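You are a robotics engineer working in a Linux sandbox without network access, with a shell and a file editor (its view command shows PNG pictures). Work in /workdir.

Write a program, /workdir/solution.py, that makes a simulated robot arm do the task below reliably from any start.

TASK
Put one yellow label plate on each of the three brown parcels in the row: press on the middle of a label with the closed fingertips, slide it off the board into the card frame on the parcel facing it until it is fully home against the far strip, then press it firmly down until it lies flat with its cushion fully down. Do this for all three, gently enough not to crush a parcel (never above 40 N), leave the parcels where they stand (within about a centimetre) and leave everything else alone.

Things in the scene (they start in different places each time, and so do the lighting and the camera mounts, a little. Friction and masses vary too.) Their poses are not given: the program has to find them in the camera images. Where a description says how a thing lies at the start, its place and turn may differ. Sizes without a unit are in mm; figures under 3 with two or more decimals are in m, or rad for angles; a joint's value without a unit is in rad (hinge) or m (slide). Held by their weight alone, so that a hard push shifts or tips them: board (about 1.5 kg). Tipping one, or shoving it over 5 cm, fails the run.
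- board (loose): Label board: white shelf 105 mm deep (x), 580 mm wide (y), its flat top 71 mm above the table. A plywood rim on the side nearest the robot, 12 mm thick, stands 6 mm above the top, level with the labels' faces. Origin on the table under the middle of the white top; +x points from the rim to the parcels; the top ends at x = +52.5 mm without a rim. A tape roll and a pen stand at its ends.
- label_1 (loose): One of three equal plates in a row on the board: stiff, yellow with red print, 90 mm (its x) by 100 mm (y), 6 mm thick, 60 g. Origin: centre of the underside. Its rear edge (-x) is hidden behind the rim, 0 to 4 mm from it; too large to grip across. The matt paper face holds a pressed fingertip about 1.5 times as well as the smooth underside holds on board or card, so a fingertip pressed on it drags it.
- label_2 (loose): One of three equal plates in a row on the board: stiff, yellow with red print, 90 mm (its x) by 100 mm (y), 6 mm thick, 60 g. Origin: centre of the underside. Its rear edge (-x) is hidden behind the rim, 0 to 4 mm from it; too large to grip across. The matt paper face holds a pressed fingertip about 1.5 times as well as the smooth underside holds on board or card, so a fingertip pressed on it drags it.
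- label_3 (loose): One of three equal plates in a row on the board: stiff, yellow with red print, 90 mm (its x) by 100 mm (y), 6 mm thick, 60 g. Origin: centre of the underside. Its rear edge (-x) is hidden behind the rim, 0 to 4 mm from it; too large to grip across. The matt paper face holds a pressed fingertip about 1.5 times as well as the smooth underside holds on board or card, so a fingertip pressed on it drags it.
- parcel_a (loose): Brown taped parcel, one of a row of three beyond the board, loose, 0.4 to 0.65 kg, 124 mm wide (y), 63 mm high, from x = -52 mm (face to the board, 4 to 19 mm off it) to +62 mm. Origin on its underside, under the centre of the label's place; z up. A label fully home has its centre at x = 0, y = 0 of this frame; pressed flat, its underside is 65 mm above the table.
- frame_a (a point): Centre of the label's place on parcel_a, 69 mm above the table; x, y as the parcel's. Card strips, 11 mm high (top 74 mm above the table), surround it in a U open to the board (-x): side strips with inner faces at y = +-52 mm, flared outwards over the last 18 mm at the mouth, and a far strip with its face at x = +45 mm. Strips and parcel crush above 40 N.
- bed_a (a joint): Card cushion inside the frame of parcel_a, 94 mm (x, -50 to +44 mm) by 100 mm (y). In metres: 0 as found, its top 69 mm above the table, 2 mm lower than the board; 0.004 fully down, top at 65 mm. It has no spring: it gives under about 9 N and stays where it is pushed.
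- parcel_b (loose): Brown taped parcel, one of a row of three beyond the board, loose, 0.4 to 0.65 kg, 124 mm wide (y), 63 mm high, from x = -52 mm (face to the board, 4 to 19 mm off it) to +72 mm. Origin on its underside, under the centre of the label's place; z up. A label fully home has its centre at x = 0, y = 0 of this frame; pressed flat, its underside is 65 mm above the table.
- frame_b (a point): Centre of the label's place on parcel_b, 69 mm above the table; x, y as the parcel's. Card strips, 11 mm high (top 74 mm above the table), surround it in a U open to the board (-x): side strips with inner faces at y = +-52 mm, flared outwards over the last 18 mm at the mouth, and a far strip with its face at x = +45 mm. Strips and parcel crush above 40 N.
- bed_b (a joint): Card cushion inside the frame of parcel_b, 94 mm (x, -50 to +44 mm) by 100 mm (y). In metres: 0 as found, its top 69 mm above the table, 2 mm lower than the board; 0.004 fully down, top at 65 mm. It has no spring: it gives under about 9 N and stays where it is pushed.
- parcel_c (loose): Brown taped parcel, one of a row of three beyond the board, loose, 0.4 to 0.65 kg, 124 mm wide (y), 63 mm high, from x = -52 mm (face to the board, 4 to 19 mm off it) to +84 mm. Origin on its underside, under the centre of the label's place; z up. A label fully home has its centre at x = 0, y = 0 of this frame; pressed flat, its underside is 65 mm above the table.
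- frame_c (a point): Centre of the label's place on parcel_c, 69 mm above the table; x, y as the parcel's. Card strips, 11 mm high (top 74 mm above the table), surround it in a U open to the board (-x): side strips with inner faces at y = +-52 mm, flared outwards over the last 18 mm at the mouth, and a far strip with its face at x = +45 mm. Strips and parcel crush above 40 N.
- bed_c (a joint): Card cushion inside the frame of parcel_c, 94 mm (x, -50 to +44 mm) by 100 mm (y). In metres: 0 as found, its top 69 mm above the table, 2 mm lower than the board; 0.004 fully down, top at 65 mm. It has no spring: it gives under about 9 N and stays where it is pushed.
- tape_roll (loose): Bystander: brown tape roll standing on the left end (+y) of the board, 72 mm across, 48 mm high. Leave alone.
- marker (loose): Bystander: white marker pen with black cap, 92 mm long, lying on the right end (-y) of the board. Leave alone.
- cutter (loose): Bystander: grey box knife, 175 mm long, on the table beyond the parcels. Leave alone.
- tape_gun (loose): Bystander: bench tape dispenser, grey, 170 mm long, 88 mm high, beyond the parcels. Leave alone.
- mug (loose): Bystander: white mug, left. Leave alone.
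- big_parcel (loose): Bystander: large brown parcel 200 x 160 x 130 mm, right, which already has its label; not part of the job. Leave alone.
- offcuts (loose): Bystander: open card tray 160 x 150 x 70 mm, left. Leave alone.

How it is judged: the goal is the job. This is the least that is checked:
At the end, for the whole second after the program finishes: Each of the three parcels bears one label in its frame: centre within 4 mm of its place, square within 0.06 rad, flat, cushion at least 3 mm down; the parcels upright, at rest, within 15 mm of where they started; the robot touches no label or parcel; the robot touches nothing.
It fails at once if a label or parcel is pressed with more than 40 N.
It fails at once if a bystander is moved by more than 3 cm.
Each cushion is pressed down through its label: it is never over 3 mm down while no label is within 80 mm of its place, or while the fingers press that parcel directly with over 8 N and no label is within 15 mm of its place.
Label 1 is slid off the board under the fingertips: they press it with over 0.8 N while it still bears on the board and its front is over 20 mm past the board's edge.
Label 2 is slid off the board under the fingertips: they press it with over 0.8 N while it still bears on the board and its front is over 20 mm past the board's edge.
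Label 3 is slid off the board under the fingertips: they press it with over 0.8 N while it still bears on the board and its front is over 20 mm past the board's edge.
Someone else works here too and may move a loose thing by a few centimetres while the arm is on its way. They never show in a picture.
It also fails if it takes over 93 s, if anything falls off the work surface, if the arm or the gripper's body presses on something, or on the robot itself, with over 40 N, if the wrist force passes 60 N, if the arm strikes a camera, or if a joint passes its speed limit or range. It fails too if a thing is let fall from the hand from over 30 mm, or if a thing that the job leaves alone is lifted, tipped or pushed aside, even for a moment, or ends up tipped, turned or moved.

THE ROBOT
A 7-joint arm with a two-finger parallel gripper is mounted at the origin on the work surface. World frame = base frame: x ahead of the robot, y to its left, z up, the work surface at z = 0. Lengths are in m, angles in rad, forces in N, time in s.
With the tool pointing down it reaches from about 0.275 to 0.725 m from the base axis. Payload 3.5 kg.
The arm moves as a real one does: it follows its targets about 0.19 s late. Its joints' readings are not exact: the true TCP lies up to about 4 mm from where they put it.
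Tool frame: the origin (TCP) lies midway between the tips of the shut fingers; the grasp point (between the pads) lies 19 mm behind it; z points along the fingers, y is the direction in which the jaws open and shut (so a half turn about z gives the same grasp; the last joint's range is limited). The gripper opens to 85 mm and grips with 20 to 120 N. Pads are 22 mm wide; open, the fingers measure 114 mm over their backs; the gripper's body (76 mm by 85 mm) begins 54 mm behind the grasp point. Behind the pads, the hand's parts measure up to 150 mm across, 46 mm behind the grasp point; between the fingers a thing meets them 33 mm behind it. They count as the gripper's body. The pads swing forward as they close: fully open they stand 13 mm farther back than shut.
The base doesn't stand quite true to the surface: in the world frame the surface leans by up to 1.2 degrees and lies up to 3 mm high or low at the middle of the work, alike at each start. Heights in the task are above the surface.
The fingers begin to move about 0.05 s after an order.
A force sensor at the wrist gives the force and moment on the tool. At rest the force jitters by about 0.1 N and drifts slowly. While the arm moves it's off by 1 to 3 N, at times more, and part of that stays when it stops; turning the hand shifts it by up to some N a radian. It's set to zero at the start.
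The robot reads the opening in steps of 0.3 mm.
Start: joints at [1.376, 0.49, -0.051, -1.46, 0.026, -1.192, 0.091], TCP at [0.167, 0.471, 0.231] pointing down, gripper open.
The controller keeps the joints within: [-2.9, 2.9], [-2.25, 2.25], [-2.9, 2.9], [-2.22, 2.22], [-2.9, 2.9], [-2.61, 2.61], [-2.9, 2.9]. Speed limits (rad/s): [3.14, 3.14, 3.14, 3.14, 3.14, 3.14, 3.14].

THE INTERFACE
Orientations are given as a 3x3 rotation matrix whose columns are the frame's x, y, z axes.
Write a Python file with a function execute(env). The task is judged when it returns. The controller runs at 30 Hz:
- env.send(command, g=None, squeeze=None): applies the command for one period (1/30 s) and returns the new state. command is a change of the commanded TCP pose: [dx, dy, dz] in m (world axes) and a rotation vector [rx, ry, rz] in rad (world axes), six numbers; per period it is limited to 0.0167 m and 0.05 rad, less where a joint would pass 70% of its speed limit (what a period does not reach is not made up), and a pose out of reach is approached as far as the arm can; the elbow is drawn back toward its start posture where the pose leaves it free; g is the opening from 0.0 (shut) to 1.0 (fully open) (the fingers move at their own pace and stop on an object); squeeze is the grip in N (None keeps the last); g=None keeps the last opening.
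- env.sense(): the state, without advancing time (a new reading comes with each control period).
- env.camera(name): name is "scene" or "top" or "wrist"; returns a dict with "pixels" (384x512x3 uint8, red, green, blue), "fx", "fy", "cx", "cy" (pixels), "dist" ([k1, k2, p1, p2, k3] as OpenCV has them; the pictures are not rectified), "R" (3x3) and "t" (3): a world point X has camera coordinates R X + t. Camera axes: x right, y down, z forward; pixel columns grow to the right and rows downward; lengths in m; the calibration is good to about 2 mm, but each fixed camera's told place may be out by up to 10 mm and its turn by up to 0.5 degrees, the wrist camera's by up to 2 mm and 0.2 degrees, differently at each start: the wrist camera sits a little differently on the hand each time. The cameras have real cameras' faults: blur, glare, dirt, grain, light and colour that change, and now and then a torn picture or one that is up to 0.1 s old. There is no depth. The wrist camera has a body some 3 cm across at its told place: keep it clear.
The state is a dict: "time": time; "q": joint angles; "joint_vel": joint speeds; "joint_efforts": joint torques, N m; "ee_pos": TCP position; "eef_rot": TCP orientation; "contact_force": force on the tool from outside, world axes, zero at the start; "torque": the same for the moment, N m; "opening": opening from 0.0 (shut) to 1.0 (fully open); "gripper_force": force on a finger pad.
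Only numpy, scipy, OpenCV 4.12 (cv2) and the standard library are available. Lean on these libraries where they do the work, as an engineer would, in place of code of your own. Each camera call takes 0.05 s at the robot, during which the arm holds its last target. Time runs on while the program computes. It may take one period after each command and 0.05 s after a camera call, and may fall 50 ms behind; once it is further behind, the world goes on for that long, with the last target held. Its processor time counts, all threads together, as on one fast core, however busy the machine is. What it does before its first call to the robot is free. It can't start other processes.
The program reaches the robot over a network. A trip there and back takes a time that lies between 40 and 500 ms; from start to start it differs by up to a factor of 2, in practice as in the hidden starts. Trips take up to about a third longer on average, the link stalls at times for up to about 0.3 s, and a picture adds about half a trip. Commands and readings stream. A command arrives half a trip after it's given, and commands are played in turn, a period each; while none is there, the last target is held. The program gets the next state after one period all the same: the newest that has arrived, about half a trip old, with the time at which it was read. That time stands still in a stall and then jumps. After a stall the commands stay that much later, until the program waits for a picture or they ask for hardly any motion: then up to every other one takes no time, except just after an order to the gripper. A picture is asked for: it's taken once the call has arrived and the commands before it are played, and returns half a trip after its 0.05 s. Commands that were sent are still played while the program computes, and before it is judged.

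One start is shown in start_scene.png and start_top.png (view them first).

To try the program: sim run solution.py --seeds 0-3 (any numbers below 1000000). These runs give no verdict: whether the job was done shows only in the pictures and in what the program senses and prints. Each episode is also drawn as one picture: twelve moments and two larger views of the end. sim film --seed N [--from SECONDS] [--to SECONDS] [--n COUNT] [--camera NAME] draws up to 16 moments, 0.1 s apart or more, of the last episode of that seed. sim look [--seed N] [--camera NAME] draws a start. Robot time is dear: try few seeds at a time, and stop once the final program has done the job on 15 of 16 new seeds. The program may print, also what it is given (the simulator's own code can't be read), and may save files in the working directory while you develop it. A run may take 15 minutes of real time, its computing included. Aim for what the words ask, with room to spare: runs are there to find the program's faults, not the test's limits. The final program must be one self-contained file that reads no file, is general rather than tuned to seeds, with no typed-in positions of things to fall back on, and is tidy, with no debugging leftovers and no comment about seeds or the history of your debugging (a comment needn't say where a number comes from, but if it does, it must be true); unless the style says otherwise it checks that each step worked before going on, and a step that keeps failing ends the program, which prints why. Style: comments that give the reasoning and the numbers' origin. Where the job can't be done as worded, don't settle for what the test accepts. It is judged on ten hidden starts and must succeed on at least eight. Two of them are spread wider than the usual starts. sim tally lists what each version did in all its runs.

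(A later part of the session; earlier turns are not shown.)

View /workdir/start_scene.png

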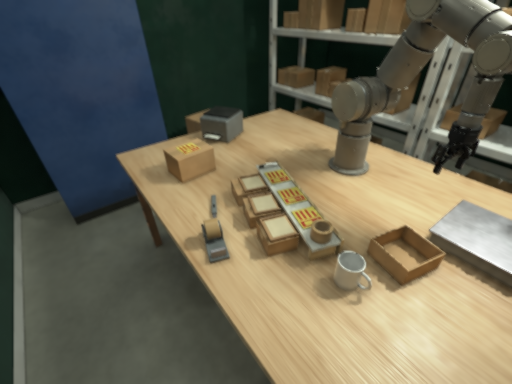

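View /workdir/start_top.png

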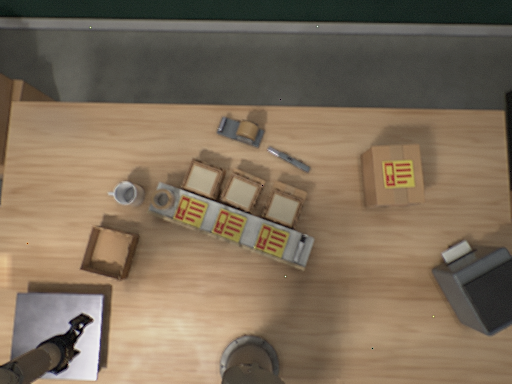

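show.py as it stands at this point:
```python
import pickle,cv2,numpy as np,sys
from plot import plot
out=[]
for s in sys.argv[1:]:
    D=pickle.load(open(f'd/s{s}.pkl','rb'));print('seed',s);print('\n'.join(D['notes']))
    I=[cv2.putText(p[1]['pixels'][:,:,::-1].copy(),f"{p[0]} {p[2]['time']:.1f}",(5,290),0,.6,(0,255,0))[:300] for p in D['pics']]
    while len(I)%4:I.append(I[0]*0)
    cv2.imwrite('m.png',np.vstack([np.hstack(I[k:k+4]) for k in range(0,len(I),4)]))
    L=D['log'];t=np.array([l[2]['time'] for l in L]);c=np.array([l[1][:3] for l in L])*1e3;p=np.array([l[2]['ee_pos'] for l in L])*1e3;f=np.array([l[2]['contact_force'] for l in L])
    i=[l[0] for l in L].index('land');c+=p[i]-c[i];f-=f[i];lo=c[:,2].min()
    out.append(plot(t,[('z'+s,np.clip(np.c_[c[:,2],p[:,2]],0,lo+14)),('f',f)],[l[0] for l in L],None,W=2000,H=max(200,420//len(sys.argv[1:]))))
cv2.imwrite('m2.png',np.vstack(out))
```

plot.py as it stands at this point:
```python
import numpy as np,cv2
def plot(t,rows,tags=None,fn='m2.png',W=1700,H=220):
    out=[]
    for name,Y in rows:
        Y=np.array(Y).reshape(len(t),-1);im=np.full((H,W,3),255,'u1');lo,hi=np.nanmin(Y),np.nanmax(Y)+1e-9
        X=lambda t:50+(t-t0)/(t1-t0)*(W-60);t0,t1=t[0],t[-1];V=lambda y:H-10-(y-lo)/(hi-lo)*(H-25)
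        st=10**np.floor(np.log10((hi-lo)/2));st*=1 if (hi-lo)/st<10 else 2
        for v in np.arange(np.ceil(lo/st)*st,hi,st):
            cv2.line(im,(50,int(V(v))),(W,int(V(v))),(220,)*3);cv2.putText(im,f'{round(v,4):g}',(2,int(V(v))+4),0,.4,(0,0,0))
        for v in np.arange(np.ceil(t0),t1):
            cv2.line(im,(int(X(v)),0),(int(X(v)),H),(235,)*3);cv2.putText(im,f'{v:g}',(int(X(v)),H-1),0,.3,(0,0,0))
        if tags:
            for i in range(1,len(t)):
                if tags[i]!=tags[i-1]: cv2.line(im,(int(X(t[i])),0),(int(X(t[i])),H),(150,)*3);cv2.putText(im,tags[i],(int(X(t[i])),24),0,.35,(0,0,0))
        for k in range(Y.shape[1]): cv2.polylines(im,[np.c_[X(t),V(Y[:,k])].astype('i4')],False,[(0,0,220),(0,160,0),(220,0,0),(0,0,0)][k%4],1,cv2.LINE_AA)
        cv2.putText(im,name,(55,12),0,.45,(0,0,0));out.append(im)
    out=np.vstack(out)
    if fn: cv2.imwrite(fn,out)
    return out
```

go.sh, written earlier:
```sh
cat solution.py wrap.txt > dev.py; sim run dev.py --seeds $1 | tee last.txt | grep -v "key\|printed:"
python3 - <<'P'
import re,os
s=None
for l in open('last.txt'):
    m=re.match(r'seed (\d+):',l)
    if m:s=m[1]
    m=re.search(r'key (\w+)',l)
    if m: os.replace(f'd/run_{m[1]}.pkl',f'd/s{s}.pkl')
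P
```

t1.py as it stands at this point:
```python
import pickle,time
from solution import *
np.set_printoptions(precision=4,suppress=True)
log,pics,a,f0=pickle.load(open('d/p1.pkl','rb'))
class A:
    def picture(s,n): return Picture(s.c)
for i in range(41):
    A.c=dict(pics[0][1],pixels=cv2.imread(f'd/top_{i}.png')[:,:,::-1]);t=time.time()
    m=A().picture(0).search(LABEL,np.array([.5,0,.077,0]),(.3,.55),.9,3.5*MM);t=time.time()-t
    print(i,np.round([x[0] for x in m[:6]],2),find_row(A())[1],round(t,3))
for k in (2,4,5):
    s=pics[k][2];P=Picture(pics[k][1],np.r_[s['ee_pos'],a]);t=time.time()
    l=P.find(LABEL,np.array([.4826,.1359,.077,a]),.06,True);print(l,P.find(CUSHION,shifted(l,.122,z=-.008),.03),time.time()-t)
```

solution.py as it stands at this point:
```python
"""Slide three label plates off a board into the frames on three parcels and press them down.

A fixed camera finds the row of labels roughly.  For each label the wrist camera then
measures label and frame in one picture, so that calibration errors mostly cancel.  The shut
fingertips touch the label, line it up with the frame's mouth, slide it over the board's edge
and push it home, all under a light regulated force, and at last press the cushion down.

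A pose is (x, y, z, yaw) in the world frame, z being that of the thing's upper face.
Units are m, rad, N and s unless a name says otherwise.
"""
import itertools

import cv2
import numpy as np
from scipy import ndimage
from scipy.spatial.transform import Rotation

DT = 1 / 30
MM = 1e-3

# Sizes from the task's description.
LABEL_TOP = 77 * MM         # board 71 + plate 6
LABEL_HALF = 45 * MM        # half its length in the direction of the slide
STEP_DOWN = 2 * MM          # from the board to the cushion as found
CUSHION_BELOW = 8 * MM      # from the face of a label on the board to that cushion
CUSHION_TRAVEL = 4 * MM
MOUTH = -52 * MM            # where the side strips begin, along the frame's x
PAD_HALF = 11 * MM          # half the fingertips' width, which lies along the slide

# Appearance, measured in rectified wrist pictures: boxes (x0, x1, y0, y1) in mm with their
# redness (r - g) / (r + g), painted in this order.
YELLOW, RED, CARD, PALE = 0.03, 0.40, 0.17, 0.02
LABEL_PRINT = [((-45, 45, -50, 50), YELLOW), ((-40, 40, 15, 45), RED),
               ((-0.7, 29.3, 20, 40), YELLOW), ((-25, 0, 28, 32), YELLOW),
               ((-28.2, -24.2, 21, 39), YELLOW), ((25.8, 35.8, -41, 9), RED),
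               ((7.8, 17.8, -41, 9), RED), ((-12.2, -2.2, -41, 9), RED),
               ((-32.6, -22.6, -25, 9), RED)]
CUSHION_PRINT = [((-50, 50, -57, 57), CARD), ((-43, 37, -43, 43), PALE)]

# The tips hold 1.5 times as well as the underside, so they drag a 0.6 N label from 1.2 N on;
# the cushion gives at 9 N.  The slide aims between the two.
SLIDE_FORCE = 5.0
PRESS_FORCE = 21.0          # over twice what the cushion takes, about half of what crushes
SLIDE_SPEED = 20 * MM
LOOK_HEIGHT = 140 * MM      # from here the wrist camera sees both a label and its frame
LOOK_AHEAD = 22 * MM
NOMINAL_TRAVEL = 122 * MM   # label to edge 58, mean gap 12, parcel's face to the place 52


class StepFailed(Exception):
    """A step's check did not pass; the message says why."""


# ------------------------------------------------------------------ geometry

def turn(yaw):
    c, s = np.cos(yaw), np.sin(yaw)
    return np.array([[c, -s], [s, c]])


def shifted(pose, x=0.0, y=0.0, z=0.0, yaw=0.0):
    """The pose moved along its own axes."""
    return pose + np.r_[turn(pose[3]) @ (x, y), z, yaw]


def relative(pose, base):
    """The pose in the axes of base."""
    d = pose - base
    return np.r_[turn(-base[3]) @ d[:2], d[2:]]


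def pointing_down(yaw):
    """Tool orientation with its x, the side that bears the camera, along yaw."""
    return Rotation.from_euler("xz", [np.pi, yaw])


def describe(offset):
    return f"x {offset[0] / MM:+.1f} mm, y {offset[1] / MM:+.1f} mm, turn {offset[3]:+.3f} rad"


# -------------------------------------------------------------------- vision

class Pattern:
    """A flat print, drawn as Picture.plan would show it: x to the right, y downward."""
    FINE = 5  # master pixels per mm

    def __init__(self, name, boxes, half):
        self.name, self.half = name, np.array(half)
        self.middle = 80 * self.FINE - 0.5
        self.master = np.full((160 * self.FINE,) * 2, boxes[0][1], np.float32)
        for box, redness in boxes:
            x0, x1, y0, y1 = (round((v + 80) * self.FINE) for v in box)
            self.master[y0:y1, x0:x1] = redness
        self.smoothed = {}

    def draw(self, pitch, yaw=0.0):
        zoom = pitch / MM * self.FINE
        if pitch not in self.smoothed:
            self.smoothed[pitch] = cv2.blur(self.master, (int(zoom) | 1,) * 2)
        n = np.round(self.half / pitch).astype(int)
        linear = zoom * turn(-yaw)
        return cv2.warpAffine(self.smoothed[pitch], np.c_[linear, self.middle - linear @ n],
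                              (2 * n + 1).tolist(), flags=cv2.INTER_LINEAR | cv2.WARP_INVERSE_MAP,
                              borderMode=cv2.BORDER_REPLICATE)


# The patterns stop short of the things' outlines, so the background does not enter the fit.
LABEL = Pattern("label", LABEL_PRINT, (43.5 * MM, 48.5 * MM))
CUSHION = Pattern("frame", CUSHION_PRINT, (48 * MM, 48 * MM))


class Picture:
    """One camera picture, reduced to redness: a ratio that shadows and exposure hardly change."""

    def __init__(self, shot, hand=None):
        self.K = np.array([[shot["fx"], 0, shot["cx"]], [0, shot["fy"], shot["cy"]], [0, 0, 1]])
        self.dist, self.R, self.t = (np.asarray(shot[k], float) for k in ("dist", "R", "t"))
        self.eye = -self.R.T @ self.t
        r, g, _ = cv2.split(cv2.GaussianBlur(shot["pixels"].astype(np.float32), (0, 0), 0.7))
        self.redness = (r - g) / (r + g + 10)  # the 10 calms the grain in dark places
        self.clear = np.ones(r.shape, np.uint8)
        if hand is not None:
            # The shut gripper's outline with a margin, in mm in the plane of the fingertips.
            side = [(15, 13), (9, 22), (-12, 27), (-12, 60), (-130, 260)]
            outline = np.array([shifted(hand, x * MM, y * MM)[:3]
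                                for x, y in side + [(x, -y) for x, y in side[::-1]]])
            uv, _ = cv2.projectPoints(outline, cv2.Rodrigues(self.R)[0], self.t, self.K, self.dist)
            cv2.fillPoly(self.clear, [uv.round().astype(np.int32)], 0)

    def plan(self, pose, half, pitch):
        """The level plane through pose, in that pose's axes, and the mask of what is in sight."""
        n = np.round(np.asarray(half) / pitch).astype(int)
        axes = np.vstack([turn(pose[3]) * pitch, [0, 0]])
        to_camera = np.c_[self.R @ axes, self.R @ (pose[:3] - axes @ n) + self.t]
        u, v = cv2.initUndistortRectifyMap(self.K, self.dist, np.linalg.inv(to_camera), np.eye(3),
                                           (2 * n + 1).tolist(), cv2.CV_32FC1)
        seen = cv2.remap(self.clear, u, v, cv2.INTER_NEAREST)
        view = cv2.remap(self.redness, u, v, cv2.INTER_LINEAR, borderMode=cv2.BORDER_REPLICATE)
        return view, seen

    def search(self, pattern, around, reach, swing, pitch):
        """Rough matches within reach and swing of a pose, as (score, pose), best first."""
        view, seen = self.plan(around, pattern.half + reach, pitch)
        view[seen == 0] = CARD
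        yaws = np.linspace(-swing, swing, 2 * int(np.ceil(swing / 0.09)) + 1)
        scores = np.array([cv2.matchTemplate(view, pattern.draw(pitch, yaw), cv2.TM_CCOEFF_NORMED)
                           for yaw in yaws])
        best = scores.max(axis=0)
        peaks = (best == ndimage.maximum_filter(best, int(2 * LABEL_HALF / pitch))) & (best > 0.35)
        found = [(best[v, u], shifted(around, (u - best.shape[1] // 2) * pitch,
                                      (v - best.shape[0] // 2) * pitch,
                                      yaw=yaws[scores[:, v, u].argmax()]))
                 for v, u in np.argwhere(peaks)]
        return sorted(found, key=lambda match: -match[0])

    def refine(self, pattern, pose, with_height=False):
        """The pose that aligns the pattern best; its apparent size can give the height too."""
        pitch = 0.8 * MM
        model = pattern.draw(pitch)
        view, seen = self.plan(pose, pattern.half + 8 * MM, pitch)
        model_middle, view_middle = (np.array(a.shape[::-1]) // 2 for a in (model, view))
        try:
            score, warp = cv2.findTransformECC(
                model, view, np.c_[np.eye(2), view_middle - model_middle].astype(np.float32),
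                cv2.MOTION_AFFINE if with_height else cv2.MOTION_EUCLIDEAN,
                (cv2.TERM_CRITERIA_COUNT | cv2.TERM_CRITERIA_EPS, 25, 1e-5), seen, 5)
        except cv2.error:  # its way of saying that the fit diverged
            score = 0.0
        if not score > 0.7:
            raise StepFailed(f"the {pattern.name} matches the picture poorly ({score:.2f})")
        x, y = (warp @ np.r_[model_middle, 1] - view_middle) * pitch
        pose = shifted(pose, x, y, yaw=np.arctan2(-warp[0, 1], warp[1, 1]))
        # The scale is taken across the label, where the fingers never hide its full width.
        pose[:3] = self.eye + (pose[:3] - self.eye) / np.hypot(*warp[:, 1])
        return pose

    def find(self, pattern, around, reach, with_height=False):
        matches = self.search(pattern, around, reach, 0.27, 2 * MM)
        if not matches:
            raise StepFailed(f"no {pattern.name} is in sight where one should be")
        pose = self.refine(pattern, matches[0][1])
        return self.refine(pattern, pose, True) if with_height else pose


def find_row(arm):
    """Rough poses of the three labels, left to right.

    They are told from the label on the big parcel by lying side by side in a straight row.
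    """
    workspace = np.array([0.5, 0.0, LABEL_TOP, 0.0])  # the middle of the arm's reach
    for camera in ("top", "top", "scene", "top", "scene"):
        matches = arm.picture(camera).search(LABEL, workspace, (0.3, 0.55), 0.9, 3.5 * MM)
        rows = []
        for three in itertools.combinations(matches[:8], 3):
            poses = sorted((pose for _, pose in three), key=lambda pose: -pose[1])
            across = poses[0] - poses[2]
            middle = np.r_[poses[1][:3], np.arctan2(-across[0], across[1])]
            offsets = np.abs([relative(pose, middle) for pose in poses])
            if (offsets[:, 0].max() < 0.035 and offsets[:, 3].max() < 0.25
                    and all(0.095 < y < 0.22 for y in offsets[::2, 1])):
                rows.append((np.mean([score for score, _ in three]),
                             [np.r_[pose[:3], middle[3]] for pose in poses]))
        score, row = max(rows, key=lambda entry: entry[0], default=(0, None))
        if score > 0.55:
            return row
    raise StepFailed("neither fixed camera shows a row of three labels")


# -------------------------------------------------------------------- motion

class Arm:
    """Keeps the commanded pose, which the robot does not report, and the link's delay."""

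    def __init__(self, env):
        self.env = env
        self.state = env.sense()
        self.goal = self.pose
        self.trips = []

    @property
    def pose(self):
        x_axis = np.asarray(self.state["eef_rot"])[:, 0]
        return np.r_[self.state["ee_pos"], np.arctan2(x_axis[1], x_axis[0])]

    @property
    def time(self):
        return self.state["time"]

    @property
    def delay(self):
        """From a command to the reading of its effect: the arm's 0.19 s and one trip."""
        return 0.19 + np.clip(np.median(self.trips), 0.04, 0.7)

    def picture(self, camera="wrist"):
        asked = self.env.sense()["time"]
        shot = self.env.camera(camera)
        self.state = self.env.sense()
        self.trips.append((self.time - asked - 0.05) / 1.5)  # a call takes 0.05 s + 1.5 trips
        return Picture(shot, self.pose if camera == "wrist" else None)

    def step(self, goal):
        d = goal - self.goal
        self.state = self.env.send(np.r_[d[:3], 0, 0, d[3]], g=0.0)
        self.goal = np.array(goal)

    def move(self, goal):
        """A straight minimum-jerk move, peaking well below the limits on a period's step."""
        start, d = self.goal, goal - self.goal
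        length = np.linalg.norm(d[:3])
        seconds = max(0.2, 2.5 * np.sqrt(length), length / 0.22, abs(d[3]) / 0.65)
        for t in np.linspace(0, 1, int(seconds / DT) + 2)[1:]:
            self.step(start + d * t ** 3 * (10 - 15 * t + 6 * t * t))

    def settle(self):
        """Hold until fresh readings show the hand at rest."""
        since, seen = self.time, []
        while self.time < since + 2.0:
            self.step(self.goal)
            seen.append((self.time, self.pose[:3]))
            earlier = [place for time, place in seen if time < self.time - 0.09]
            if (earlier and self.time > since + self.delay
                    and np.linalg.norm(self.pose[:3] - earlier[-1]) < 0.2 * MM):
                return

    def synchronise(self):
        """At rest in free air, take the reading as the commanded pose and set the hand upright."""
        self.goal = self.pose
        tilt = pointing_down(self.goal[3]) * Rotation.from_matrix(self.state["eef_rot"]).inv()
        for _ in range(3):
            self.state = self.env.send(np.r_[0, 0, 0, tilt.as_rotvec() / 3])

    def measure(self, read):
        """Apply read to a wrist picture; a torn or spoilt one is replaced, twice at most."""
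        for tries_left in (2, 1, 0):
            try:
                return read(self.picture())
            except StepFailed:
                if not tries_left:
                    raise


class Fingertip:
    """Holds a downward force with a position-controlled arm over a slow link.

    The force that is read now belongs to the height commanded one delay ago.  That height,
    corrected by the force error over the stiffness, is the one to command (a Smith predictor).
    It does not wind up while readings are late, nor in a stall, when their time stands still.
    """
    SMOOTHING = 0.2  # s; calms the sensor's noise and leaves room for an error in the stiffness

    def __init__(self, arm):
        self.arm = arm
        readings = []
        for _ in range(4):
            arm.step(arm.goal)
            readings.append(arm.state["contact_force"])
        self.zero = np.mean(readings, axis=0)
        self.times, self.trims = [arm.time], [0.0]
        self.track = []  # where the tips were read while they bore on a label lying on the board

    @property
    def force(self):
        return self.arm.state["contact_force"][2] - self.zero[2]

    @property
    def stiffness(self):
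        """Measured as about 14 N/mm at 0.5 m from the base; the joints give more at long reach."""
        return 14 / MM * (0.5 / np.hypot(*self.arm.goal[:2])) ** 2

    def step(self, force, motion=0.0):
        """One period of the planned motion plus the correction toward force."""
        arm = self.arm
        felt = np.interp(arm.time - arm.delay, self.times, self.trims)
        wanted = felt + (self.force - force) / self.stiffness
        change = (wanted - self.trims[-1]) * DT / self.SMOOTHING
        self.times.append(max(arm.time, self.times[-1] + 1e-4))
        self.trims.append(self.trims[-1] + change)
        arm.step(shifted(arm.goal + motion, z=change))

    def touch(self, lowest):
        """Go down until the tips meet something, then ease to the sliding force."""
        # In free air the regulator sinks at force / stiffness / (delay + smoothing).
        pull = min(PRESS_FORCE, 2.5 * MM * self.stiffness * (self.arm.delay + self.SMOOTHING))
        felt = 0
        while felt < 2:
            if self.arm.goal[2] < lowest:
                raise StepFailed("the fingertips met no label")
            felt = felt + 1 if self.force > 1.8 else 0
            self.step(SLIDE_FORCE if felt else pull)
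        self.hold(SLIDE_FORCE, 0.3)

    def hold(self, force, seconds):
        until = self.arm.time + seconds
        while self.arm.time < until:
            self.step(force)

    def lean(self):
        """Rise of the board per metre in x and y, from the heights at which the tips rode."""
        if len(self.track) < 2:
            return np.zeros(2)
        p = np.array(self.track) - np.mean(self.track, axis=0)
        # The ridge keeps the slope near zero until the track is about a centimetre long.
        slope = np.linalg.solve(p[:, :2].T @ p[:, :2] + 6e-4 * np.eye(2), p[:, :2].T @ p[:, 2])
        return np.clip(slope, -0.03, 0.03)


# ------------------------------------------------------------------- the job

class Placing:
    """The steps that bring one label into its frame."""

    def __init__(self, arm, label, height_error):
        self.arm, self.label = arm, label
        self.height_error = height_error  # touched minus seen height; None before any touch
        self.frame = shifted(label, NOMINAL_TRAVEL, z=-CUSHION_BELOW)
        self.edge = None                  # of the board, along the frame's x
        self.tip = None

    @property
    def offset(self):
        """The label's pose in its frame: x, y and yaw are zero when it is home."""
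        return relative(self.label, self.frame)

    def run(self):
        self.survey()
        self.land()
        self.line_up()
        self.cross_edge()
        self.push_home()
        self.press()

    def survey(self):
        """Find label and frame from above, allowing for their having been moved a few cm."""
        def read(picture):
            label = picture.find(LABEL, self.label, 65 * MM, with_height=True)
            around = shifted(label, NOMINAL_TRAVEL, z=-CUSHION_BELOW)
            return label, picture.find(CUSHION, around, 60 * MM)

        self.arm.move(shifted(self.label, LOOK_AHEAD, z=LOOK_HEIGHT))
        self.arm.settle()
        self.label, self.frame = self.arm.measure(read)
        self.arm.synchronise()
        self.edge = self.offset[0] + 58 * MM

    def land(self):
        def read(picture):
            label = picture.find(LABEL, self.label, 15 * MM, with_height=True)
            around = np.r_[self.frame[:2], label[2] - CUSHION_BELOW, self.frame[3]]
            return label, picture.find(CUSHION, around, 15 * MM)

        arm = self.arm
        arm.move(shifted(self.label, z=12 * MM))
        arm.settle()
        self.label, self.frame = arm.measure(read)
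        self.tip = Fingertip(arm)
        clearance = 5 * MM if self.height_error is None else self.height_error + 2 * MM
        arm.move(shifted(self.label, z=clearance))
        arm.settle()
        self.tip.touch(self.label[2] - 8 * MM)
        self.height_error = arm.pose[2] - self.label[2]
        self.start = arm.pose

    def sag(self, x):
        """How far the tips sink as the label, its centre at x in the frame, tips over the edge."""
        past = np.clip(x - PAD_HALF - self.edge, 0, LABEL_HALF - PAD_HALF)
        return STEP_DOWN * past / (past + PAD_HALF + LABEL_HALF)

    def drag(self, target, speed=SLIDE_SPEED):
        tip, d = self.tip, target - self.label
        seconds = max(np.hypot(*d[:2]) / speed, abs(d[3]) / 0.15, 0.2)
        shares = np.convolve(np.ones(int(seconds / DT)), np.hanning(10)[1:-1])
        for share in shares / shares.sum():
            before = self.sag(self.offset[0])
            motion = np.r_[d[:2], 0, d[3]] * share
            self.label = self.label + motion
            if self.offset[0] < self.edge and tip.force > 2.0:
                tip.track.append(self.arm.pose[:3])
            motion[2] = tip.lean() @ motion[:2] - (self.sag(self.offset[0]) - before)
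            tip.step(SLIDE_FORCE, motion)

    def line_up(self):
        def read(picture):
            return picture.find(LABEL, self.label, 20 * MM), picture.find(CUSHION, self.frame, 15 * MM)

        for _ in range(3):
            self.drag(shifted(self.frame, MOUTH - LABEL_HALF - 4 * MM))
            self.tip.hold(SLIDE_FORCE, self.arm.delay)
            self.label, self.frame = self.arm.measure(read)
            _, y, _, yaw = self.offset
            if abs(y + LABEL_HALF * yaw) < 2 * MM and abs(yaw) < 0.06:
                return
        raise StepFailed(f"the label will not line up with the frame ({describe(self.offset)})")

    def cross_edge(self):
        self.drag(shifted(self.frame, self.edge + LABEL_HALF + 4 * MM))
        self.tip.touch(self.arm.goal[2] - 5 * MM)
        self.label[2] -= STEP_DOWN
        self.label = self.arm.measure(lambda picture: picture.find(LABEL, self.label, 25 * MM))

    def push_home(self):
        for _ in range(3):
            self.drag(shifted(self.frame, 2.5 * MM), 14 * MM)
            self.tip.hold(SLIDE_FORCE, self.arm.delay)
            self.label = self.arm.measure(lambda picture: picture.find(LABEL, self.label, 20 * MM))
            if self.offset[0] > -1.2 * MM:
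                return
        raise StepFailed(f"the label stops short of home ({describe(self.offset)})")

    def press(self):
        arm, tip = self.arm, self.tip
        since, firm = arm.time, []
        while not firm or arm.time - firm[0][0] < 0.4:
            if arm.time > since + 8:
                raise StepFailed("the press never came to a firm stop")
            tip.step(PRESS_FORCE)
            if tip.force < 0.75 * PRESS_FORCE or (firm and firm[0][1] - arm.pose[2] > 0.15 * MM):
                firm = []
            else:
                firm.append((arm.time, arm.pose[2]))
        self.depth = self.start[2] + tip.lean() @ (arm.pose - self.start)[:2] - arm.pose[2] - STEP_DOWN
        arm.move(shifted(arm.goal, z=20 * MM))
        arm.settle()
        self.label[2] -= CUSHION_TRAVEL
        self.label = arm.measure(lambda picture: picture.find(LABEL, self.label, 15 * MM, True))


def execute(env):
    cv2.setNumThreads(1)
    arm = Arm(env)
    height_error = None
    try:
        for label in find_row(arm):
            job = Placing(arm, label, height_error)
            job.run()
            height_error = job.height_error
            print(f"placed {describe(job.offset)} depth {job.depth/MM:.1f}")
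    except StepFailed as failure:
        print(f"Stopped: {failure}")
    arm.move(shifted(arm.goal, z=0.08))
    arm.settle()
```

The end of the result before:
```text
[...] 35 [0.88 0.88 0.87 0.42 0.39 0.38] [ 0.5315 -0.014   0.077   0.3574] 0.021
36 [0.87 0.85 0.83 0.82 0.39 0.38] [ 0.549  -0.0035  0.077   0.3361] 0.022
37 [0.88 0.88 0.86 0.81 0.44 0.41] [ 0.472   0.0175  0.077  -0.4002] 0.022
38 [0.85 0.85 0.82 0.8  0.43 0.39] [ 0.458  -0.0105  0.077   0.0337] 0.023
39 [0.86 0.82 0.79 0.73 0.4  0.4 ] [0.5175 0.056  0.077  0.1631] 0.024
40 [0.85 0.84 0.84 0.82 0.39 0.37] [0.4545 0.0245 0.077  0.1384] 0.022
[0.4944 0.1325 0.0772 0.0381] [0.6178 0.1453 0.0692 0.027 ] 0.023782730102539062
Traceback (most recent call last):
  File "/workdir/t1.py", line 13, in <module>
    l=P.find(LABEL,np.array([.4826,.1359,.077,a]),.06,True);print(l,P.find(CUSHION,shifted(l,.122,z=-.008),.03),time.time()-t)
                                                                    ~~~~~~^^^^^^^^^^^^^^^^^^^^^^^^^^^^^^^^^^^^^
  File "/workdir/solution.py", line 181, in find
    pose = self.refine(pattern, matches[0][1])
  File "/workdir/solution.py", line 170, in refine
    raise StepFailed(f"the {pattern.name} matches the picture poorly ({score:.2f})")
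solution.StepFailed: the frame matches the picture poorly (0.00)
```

```bash
cd /workdir; python3 - <<'E'
s=open('solution.py').read()
s=s.replace('''        view[seen == 0] = CARD
        yaws = np.linspace(-swing, swing, 2 * int(np.ceil(swing / 0.09)) + 1)
        scores = np.array([cv2.matchTemplate(view, pattern.draw(pitch, yaw), cv2.TM_CCOEFF_NORMED)
                           for yaw in yaws])
''','''        yaws = np.linspace(-swing, swing, 2 * round(swing / 0.09) + 1)
        scores = correlations(view, seen, [pattern.draw(pitch, yaw) for yaw in yaws])
''')
s=s.replace('''class Picture:
''','''def correlations(view, seen, models):
    """Normalised correlation of each model at each place, over the pixels in sight only.

    OpenCV can mask a model but not the picture, so the sums are put together here.
    """
    def sums(image, weights):
        return cv2.matchTemplate(image * seen, weights, cv2.TM_CCORR)

    everywhere, window = np.ones_like(view), np.ones_like(models[0])
    count, v, vv = (sums(image, window) for image in (everywhere, view, view * view))
    enough = count > 0.2 * window.size
    count = np.maximum(count, 1)
    scores = []
    for model in models:
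        m, mm = sums(everywhere, model), sums(everywhere, model * model)
        spread = np.maximum(vv - v * v / count, 0.01) * np.maximum(mm - m * m / count, 0.01)
        scores.append(enough * (sums(view, model) - v * m / count) / np.sqrt(spread))
    return np.array(scores)


class Picture:
''')
open('solution.py','w').write(s)
E
sed -i 's/l=P.find(LABEL,np.array(\[.4826,.1359,.077,a\]),.06,True);/&print(P.search(CUSHION,shifted(l,.122,z=-.008),.03,.27,.002));/' t1.py; python3 t1.py | tail -9
```

```text
38 [0.85 0.85 0.82 0.8  0.43 0.39] [ 0.458  -0.0105  0.077   0.0337] 0.034
39 [0.86 0.82 0.79 0.73 0.4  0.4 ] [0.5175 0.056  0.077  0.1631] 0.034
40 [0.85 0.84 0.84 0.82 0.39 0.37] [0.4545 0.0245 0.077  0.1384] 0.033
[(np.float32(0.98599726), array([0.618 , 0.1452, 0.0692, 0.0381]))]
[0.4944 0.1325 0.0772 0.0381] [0.6178 0.1453 0.0692 0.027 ] 0.03757762908935547
[(np.float32(0.9899478), array([0.618 , 0.1449, 0.0698, 0.0377]))]
[0.4944 0.1323 0.0778 0.0377] [0.6176 0.1451 0.0698 0.0237] 0.03282332420349121
[(np.float32(0.99008393), array([0.618 , 0.1448, 0.0699, 0.0371]))]
[0.4943 0.1322 0.0779 0.0371] [0.6177 0.145  0.0699 0.0235] 0.03607749938964844
```

```bash
cd /workdir; bash go.sh 1; python3 show.py 1
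```

View /workdir/m.png

View /workdir/m2.png

```text
seed 1: ran (46.49 s, 0.16 s of it while the program computed)
  peaks (forces smoothed over 0.04 s; joint_speed as a share of its limit): {'wrist_N': 23.1, 'joint_speed': 0.28}
    placed x -0.6 mm, y -0.6 mm, turn -0.015 rad depth 4.5
    Stopped: the label matches the picture poorly (0.56)
seed 1 drawn, picture: /workdir/pics/film_3_1.png
1 run
seed 1
  3.2 survey     x -125.6 mm, y +10.6 mm, turn -0.074 rad dz 8.0 L [487.3 295.   75.2  35. ] F [613.3 298.1  67.2 109.1] tip [ 15.5  13.9 146.   10.2] lean None edge -67.6 dly 0.31 sc [0.98, 0.98, 0.99]
  9.5 land       x -125.5 mm, y +10.0 mm, turn -0.071 rad dz 8.0 L [487.4 294.6  76.2  33.5] F [613.3 297.8  68.2 104.9] tip [ 0.3  0.2  0.2 -0. ] lean [0. 0.] edge -67.6 dly 0.34 sc [0.94, 0.94, 1.0]
 11.7 line_up    x -101.0 mm, y +0.2 mm, turn -0.001 rad dz 8.0 L [512.7 287.6  76.2 104.5] F [613.2 298.   68.2 105.7] tip [ 0.1 -0.3  0.1  0.5] lean [ 0.5 -0.5] edge -67.6 dly 0.34 sc [0.95, 0.99]
 16.6 cross_edge x -26.2 mm, y -0.1 mm, turn -0.009 rad dz 6.0 L [587.2 295.1  74.2  96.4] F [613.2 298.   68.2 105.7] tip [ 7.7 -0.2  0.1 10.3] lean [-8.5 -7.3] edge -67.6 dly 0.33 sc [0.95]
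 21.3 push_home  x +1.0 mm, y +0.1 mm, turn -0.009 rad dz 6.0 L [614.1 298.3  74.2  96.2] F [613.2 298.   68.2 105.7] tip [21.2  0.  -1.3 16.2] lean [-8.5 -7.3] edge -67.6 dly 0.33 sc [0.92, 0.93]
 25.2 press      x -0.6 mm, y -0.6 mm, turn -0.015 rad dz -0.1 L [612.7 297.4  68.1  91. ] F [613.2 298.   68.2 105.7] tip [23.1  0.9 17.6 20.9] lean [-8.5 -7.3] edge -67.6 dly 0.33 sc [0.94, 0.95]
 27.6 survey     x -123.7 mm, y -9.8 mm, turn +0.014 rad dz 8.0 L [494.4 132.4  77.4  39.2] F [617.8 145.4  69.4  25. ] tip [ 13.8  14.9 139.6   7.2] lean None edge -65.7 dly 0.33 sc [0.98, 0.98, 0.99]
 32.0 land       x -123.7 mm, y -9.8 mm, turn +0.015 rad dz 8.0 L [494.3 132.3  77.9  38.7] F [617.7 145.1  69.9  24.1] tip [0.2 0.1 0.6 0.1] lean [0. 0.] edge -65.7 dly 0.33 sc [0.95, 0.95, 1.0]
 34.1 line_up    x -105.5 mm, y -1.4 mm, turn +0.005 rad dz 8.0 L [512.6 141.3  77.9  27. ] F [618.  145.1  69.9  21.7] tip [ 4.4  1.3  0.5 -2.9] lean [-6.5 -3.2] edge -65.7 dly 0.33 sc [0.96, 1.0]
 39.4 cross_edge x -30.8 mm, y -0.2 mm, turn -0.005 rad dz 6.0 L [587.2 144.2  75.9  17.1] F [618.  145.1  69.9  21.7] tip [18.5  1.5  0.   1.7] lean [-12.2  -2.4] edge -65.7 dly 0.33 sc [0.97]
 43.1 push_home  x +2.5 mm, y +0.0 mm, turn -0.000 rad dz 6.0 L [620.5 145.1  75.9  21.7] F [618.  145.1  69.9  21.7] tip [18.6  1.5 -1.1  1.8] lean [-12.2  -2.4] edge -65.7 dly 0.33 sc [0.56, 0.56, 0.56]
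```

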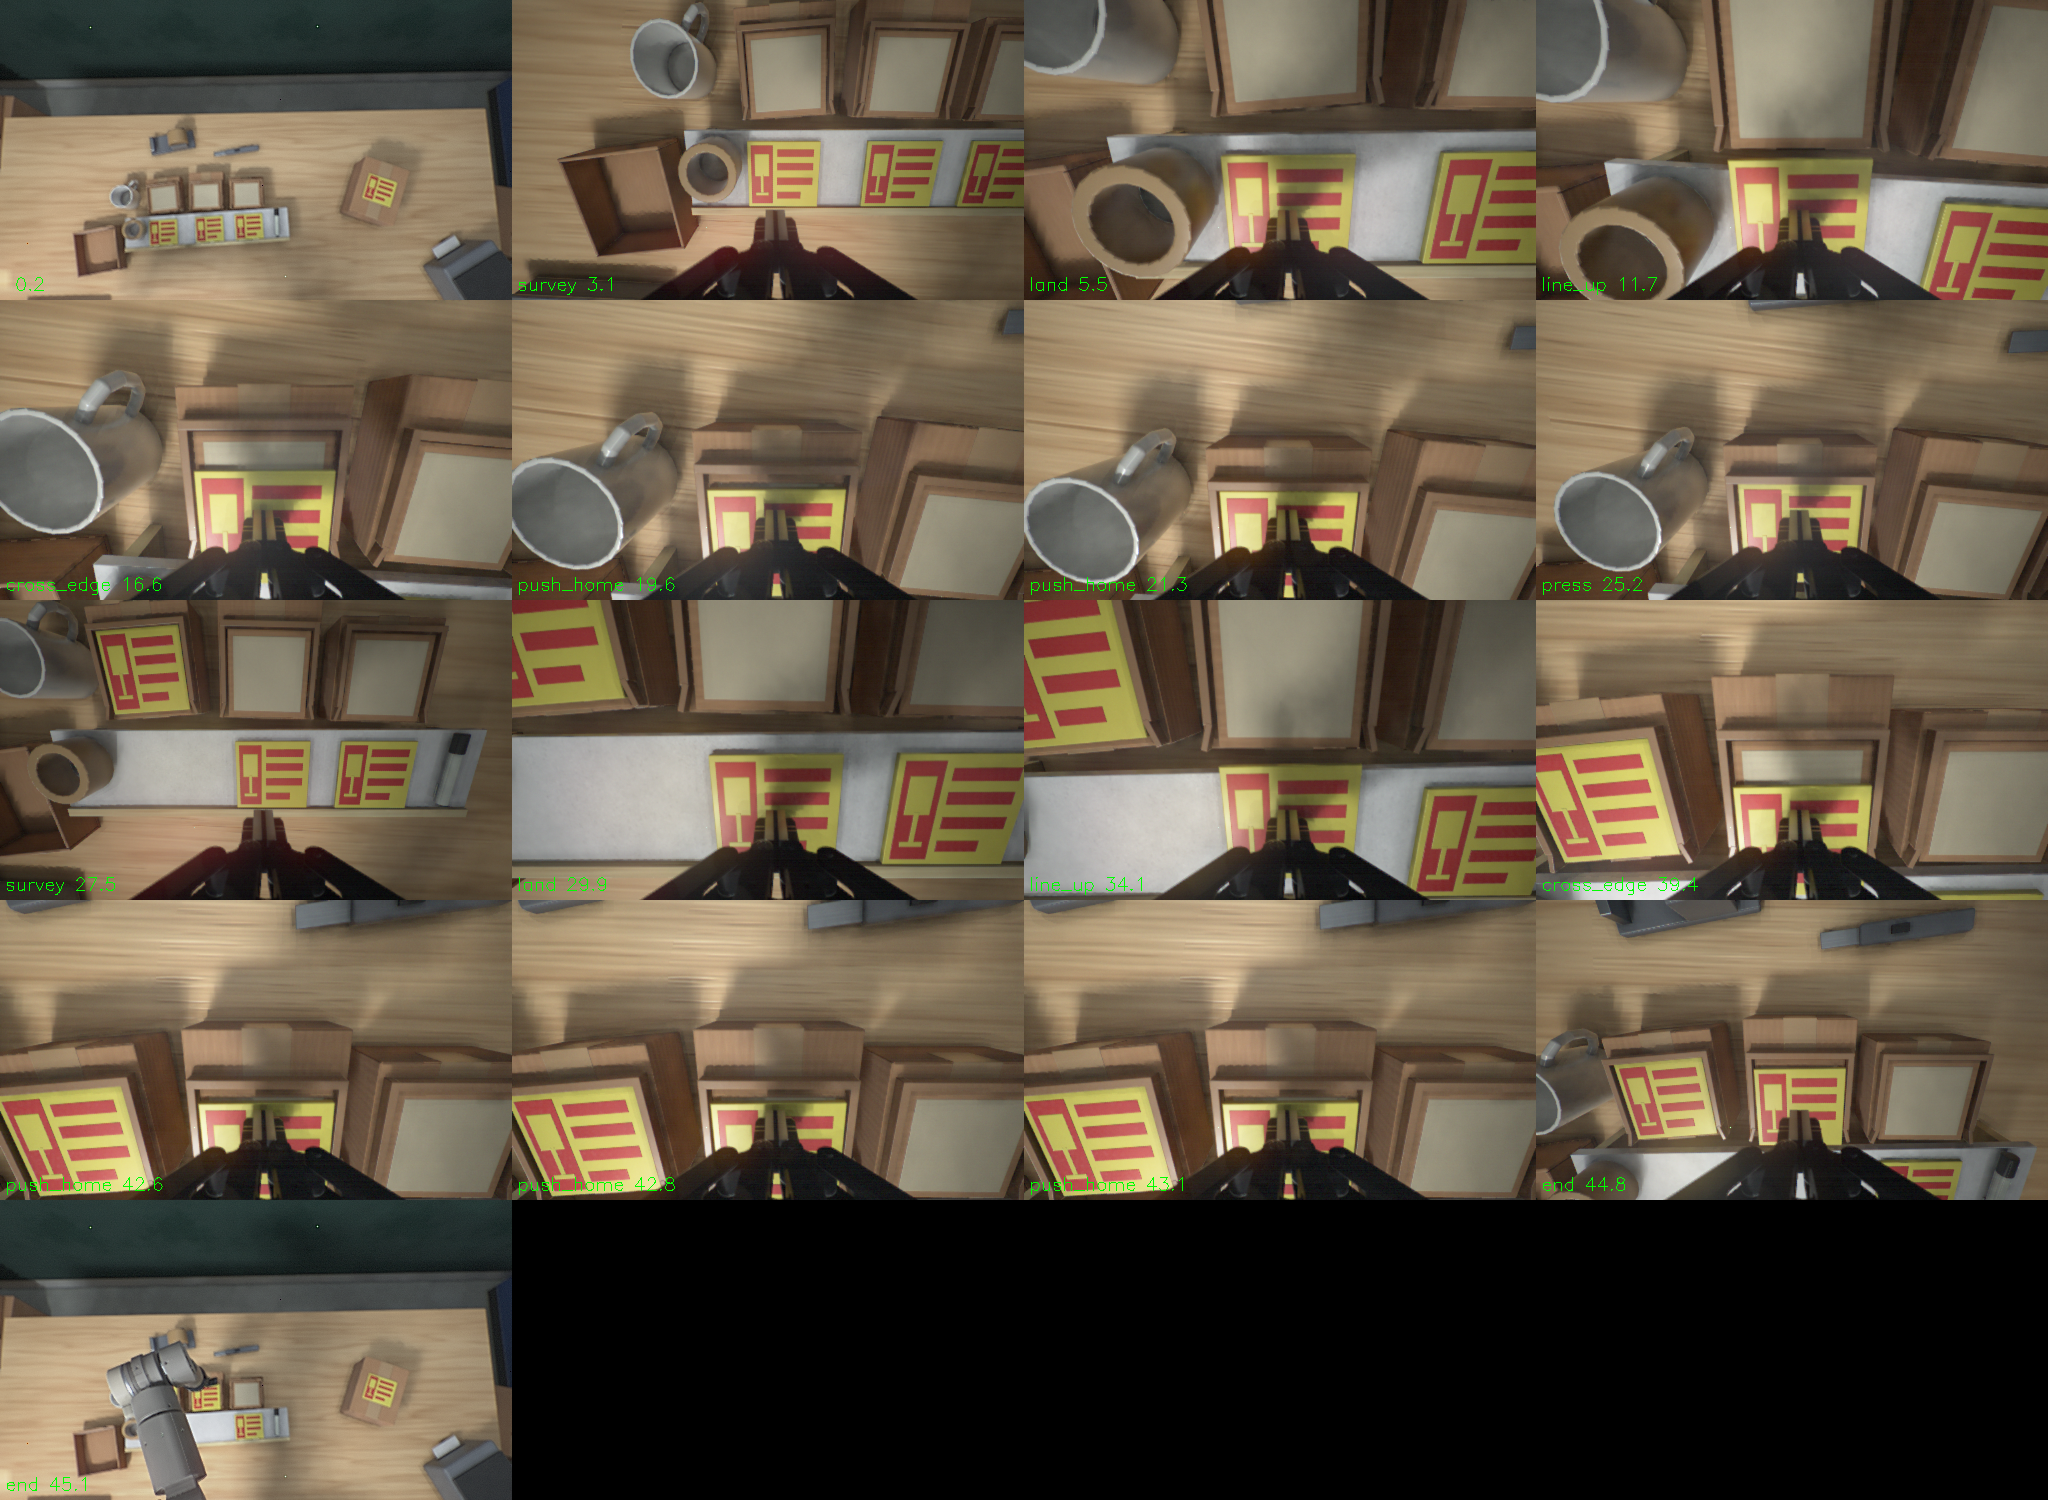

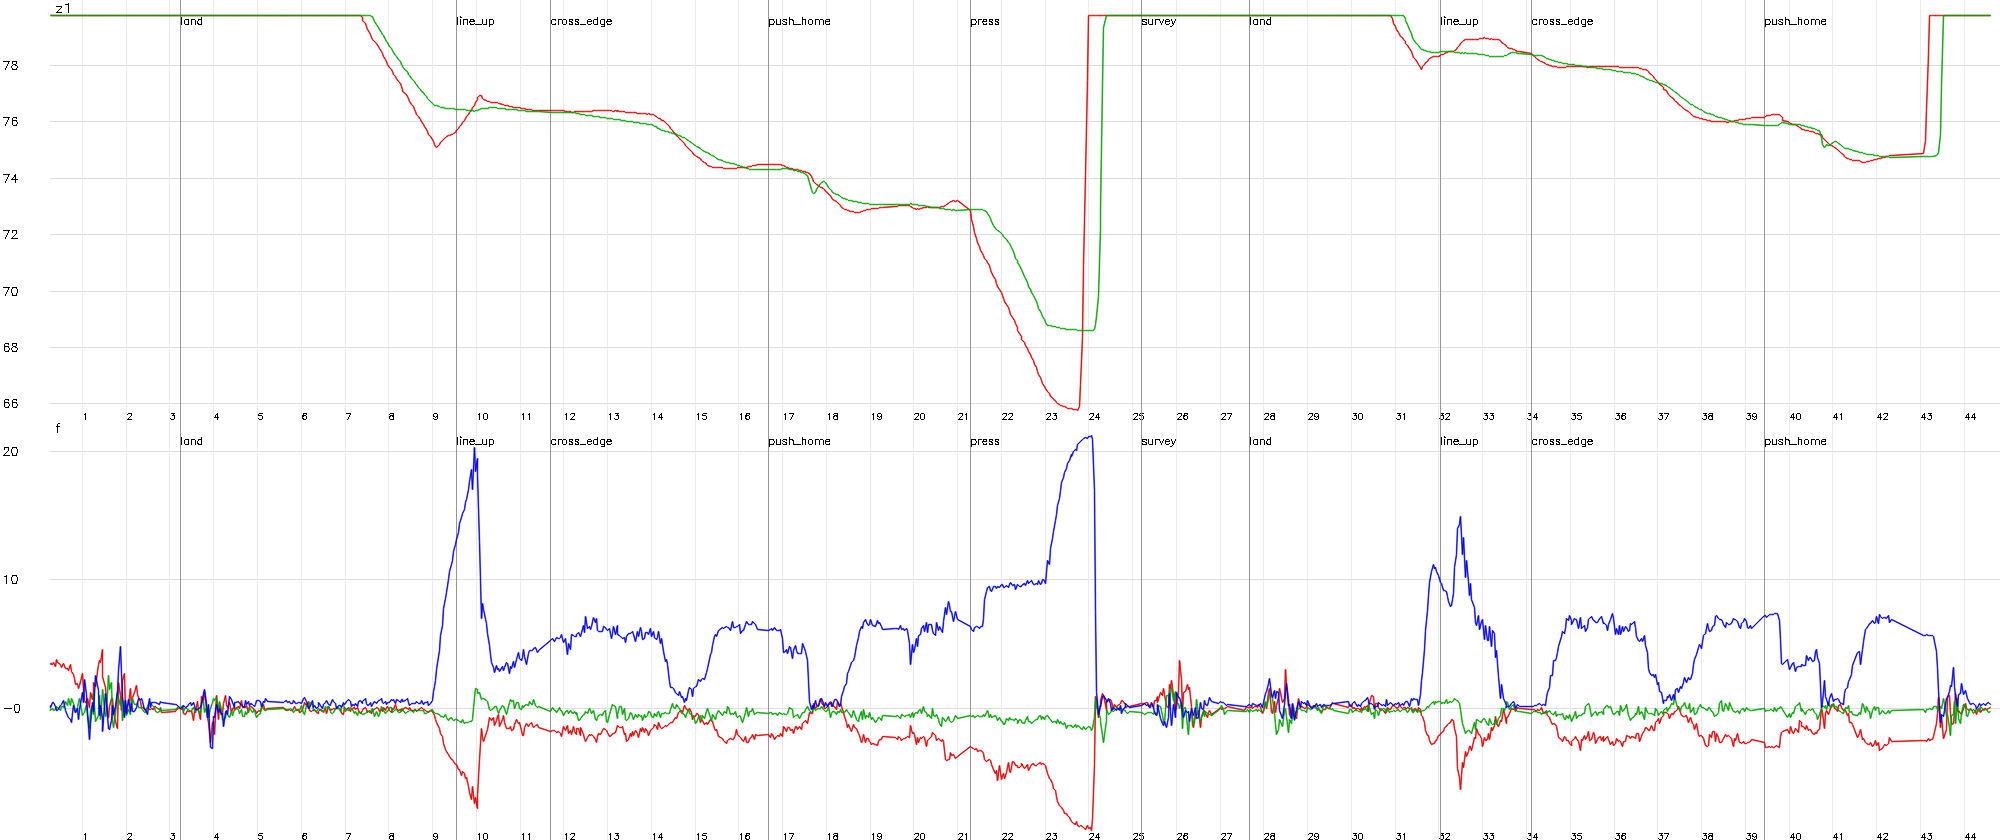

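```bash
cd /workdir; cat > t2.py <<'E'
import pickle,cv2,numpy as np
from plot import plot
L=pickle.load(open('d/s1.pkl','rb'))['log']
g=lambda k:np.array([l[2][k] for l in L]);t=g('time');c=np.array([l[1][:3] for l in L])*1e3;p=g('ee_pos')*1e3;f=g('contact_force');q=g('q');e=g('joint_efforts')
for T in (3.2,5.2,5.6,25.3,27.6,29.6,30,44.5):
    i=np.searchsorted(t,T);i=min(i,len(t)-1);print(T,p[i]-c[i])
i=np.searchsorted(t,5.6);c+=p[i]-c[i];f-=f[i]
o=[]
for a,b in((8,12),(31,35.5)):
    m=(t>a)&(t<b);j=[0,1,3,5];k=np.argmax(f[m,2]>2)
    o.append(plot(t[m],[('z',np.c_[c[m,2],p[m,2]]),('f',f[m]),('q1246',np.clip((q[m]-q[m][k])[:,j]*1e3,-3,3)),('eff',(e[m]-e[m][k])[:,j])],None,None,W=950,H=230))
o2=[]
for a,b in((11.8,19.5),(34.1,42.3)):
    m=(t>a)&(t<b);o2.append(plot(p[m,0]/10,[('z vs x cm',p[m,2]),('f',f[m])],None,None,W=950,H=250))
cv2.imwrite('m2.png',np.vstack([np.hstack(o),np.hstack(o2)]))
E
python3 t2.py
```

View /workdir/m2.png

```text
3.2 [166.5656524  471.39947496 231.35710549]
5.2 [166.59627281 471.37346513 231.15285005]
5.6 [166.61555693 471.39943546 231.2925782 ]
25.3 [168.08816762 473.07317249 229.95741992]
27.6 [166.26765509 471.24737606 231.29558017]
29.6 [166.26131842 471.25732258 231.05268513]
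30 [166.50692623 471.35894886 231.16376346]
44.5 [166.51767635 471.38791793 231.01384658]
```

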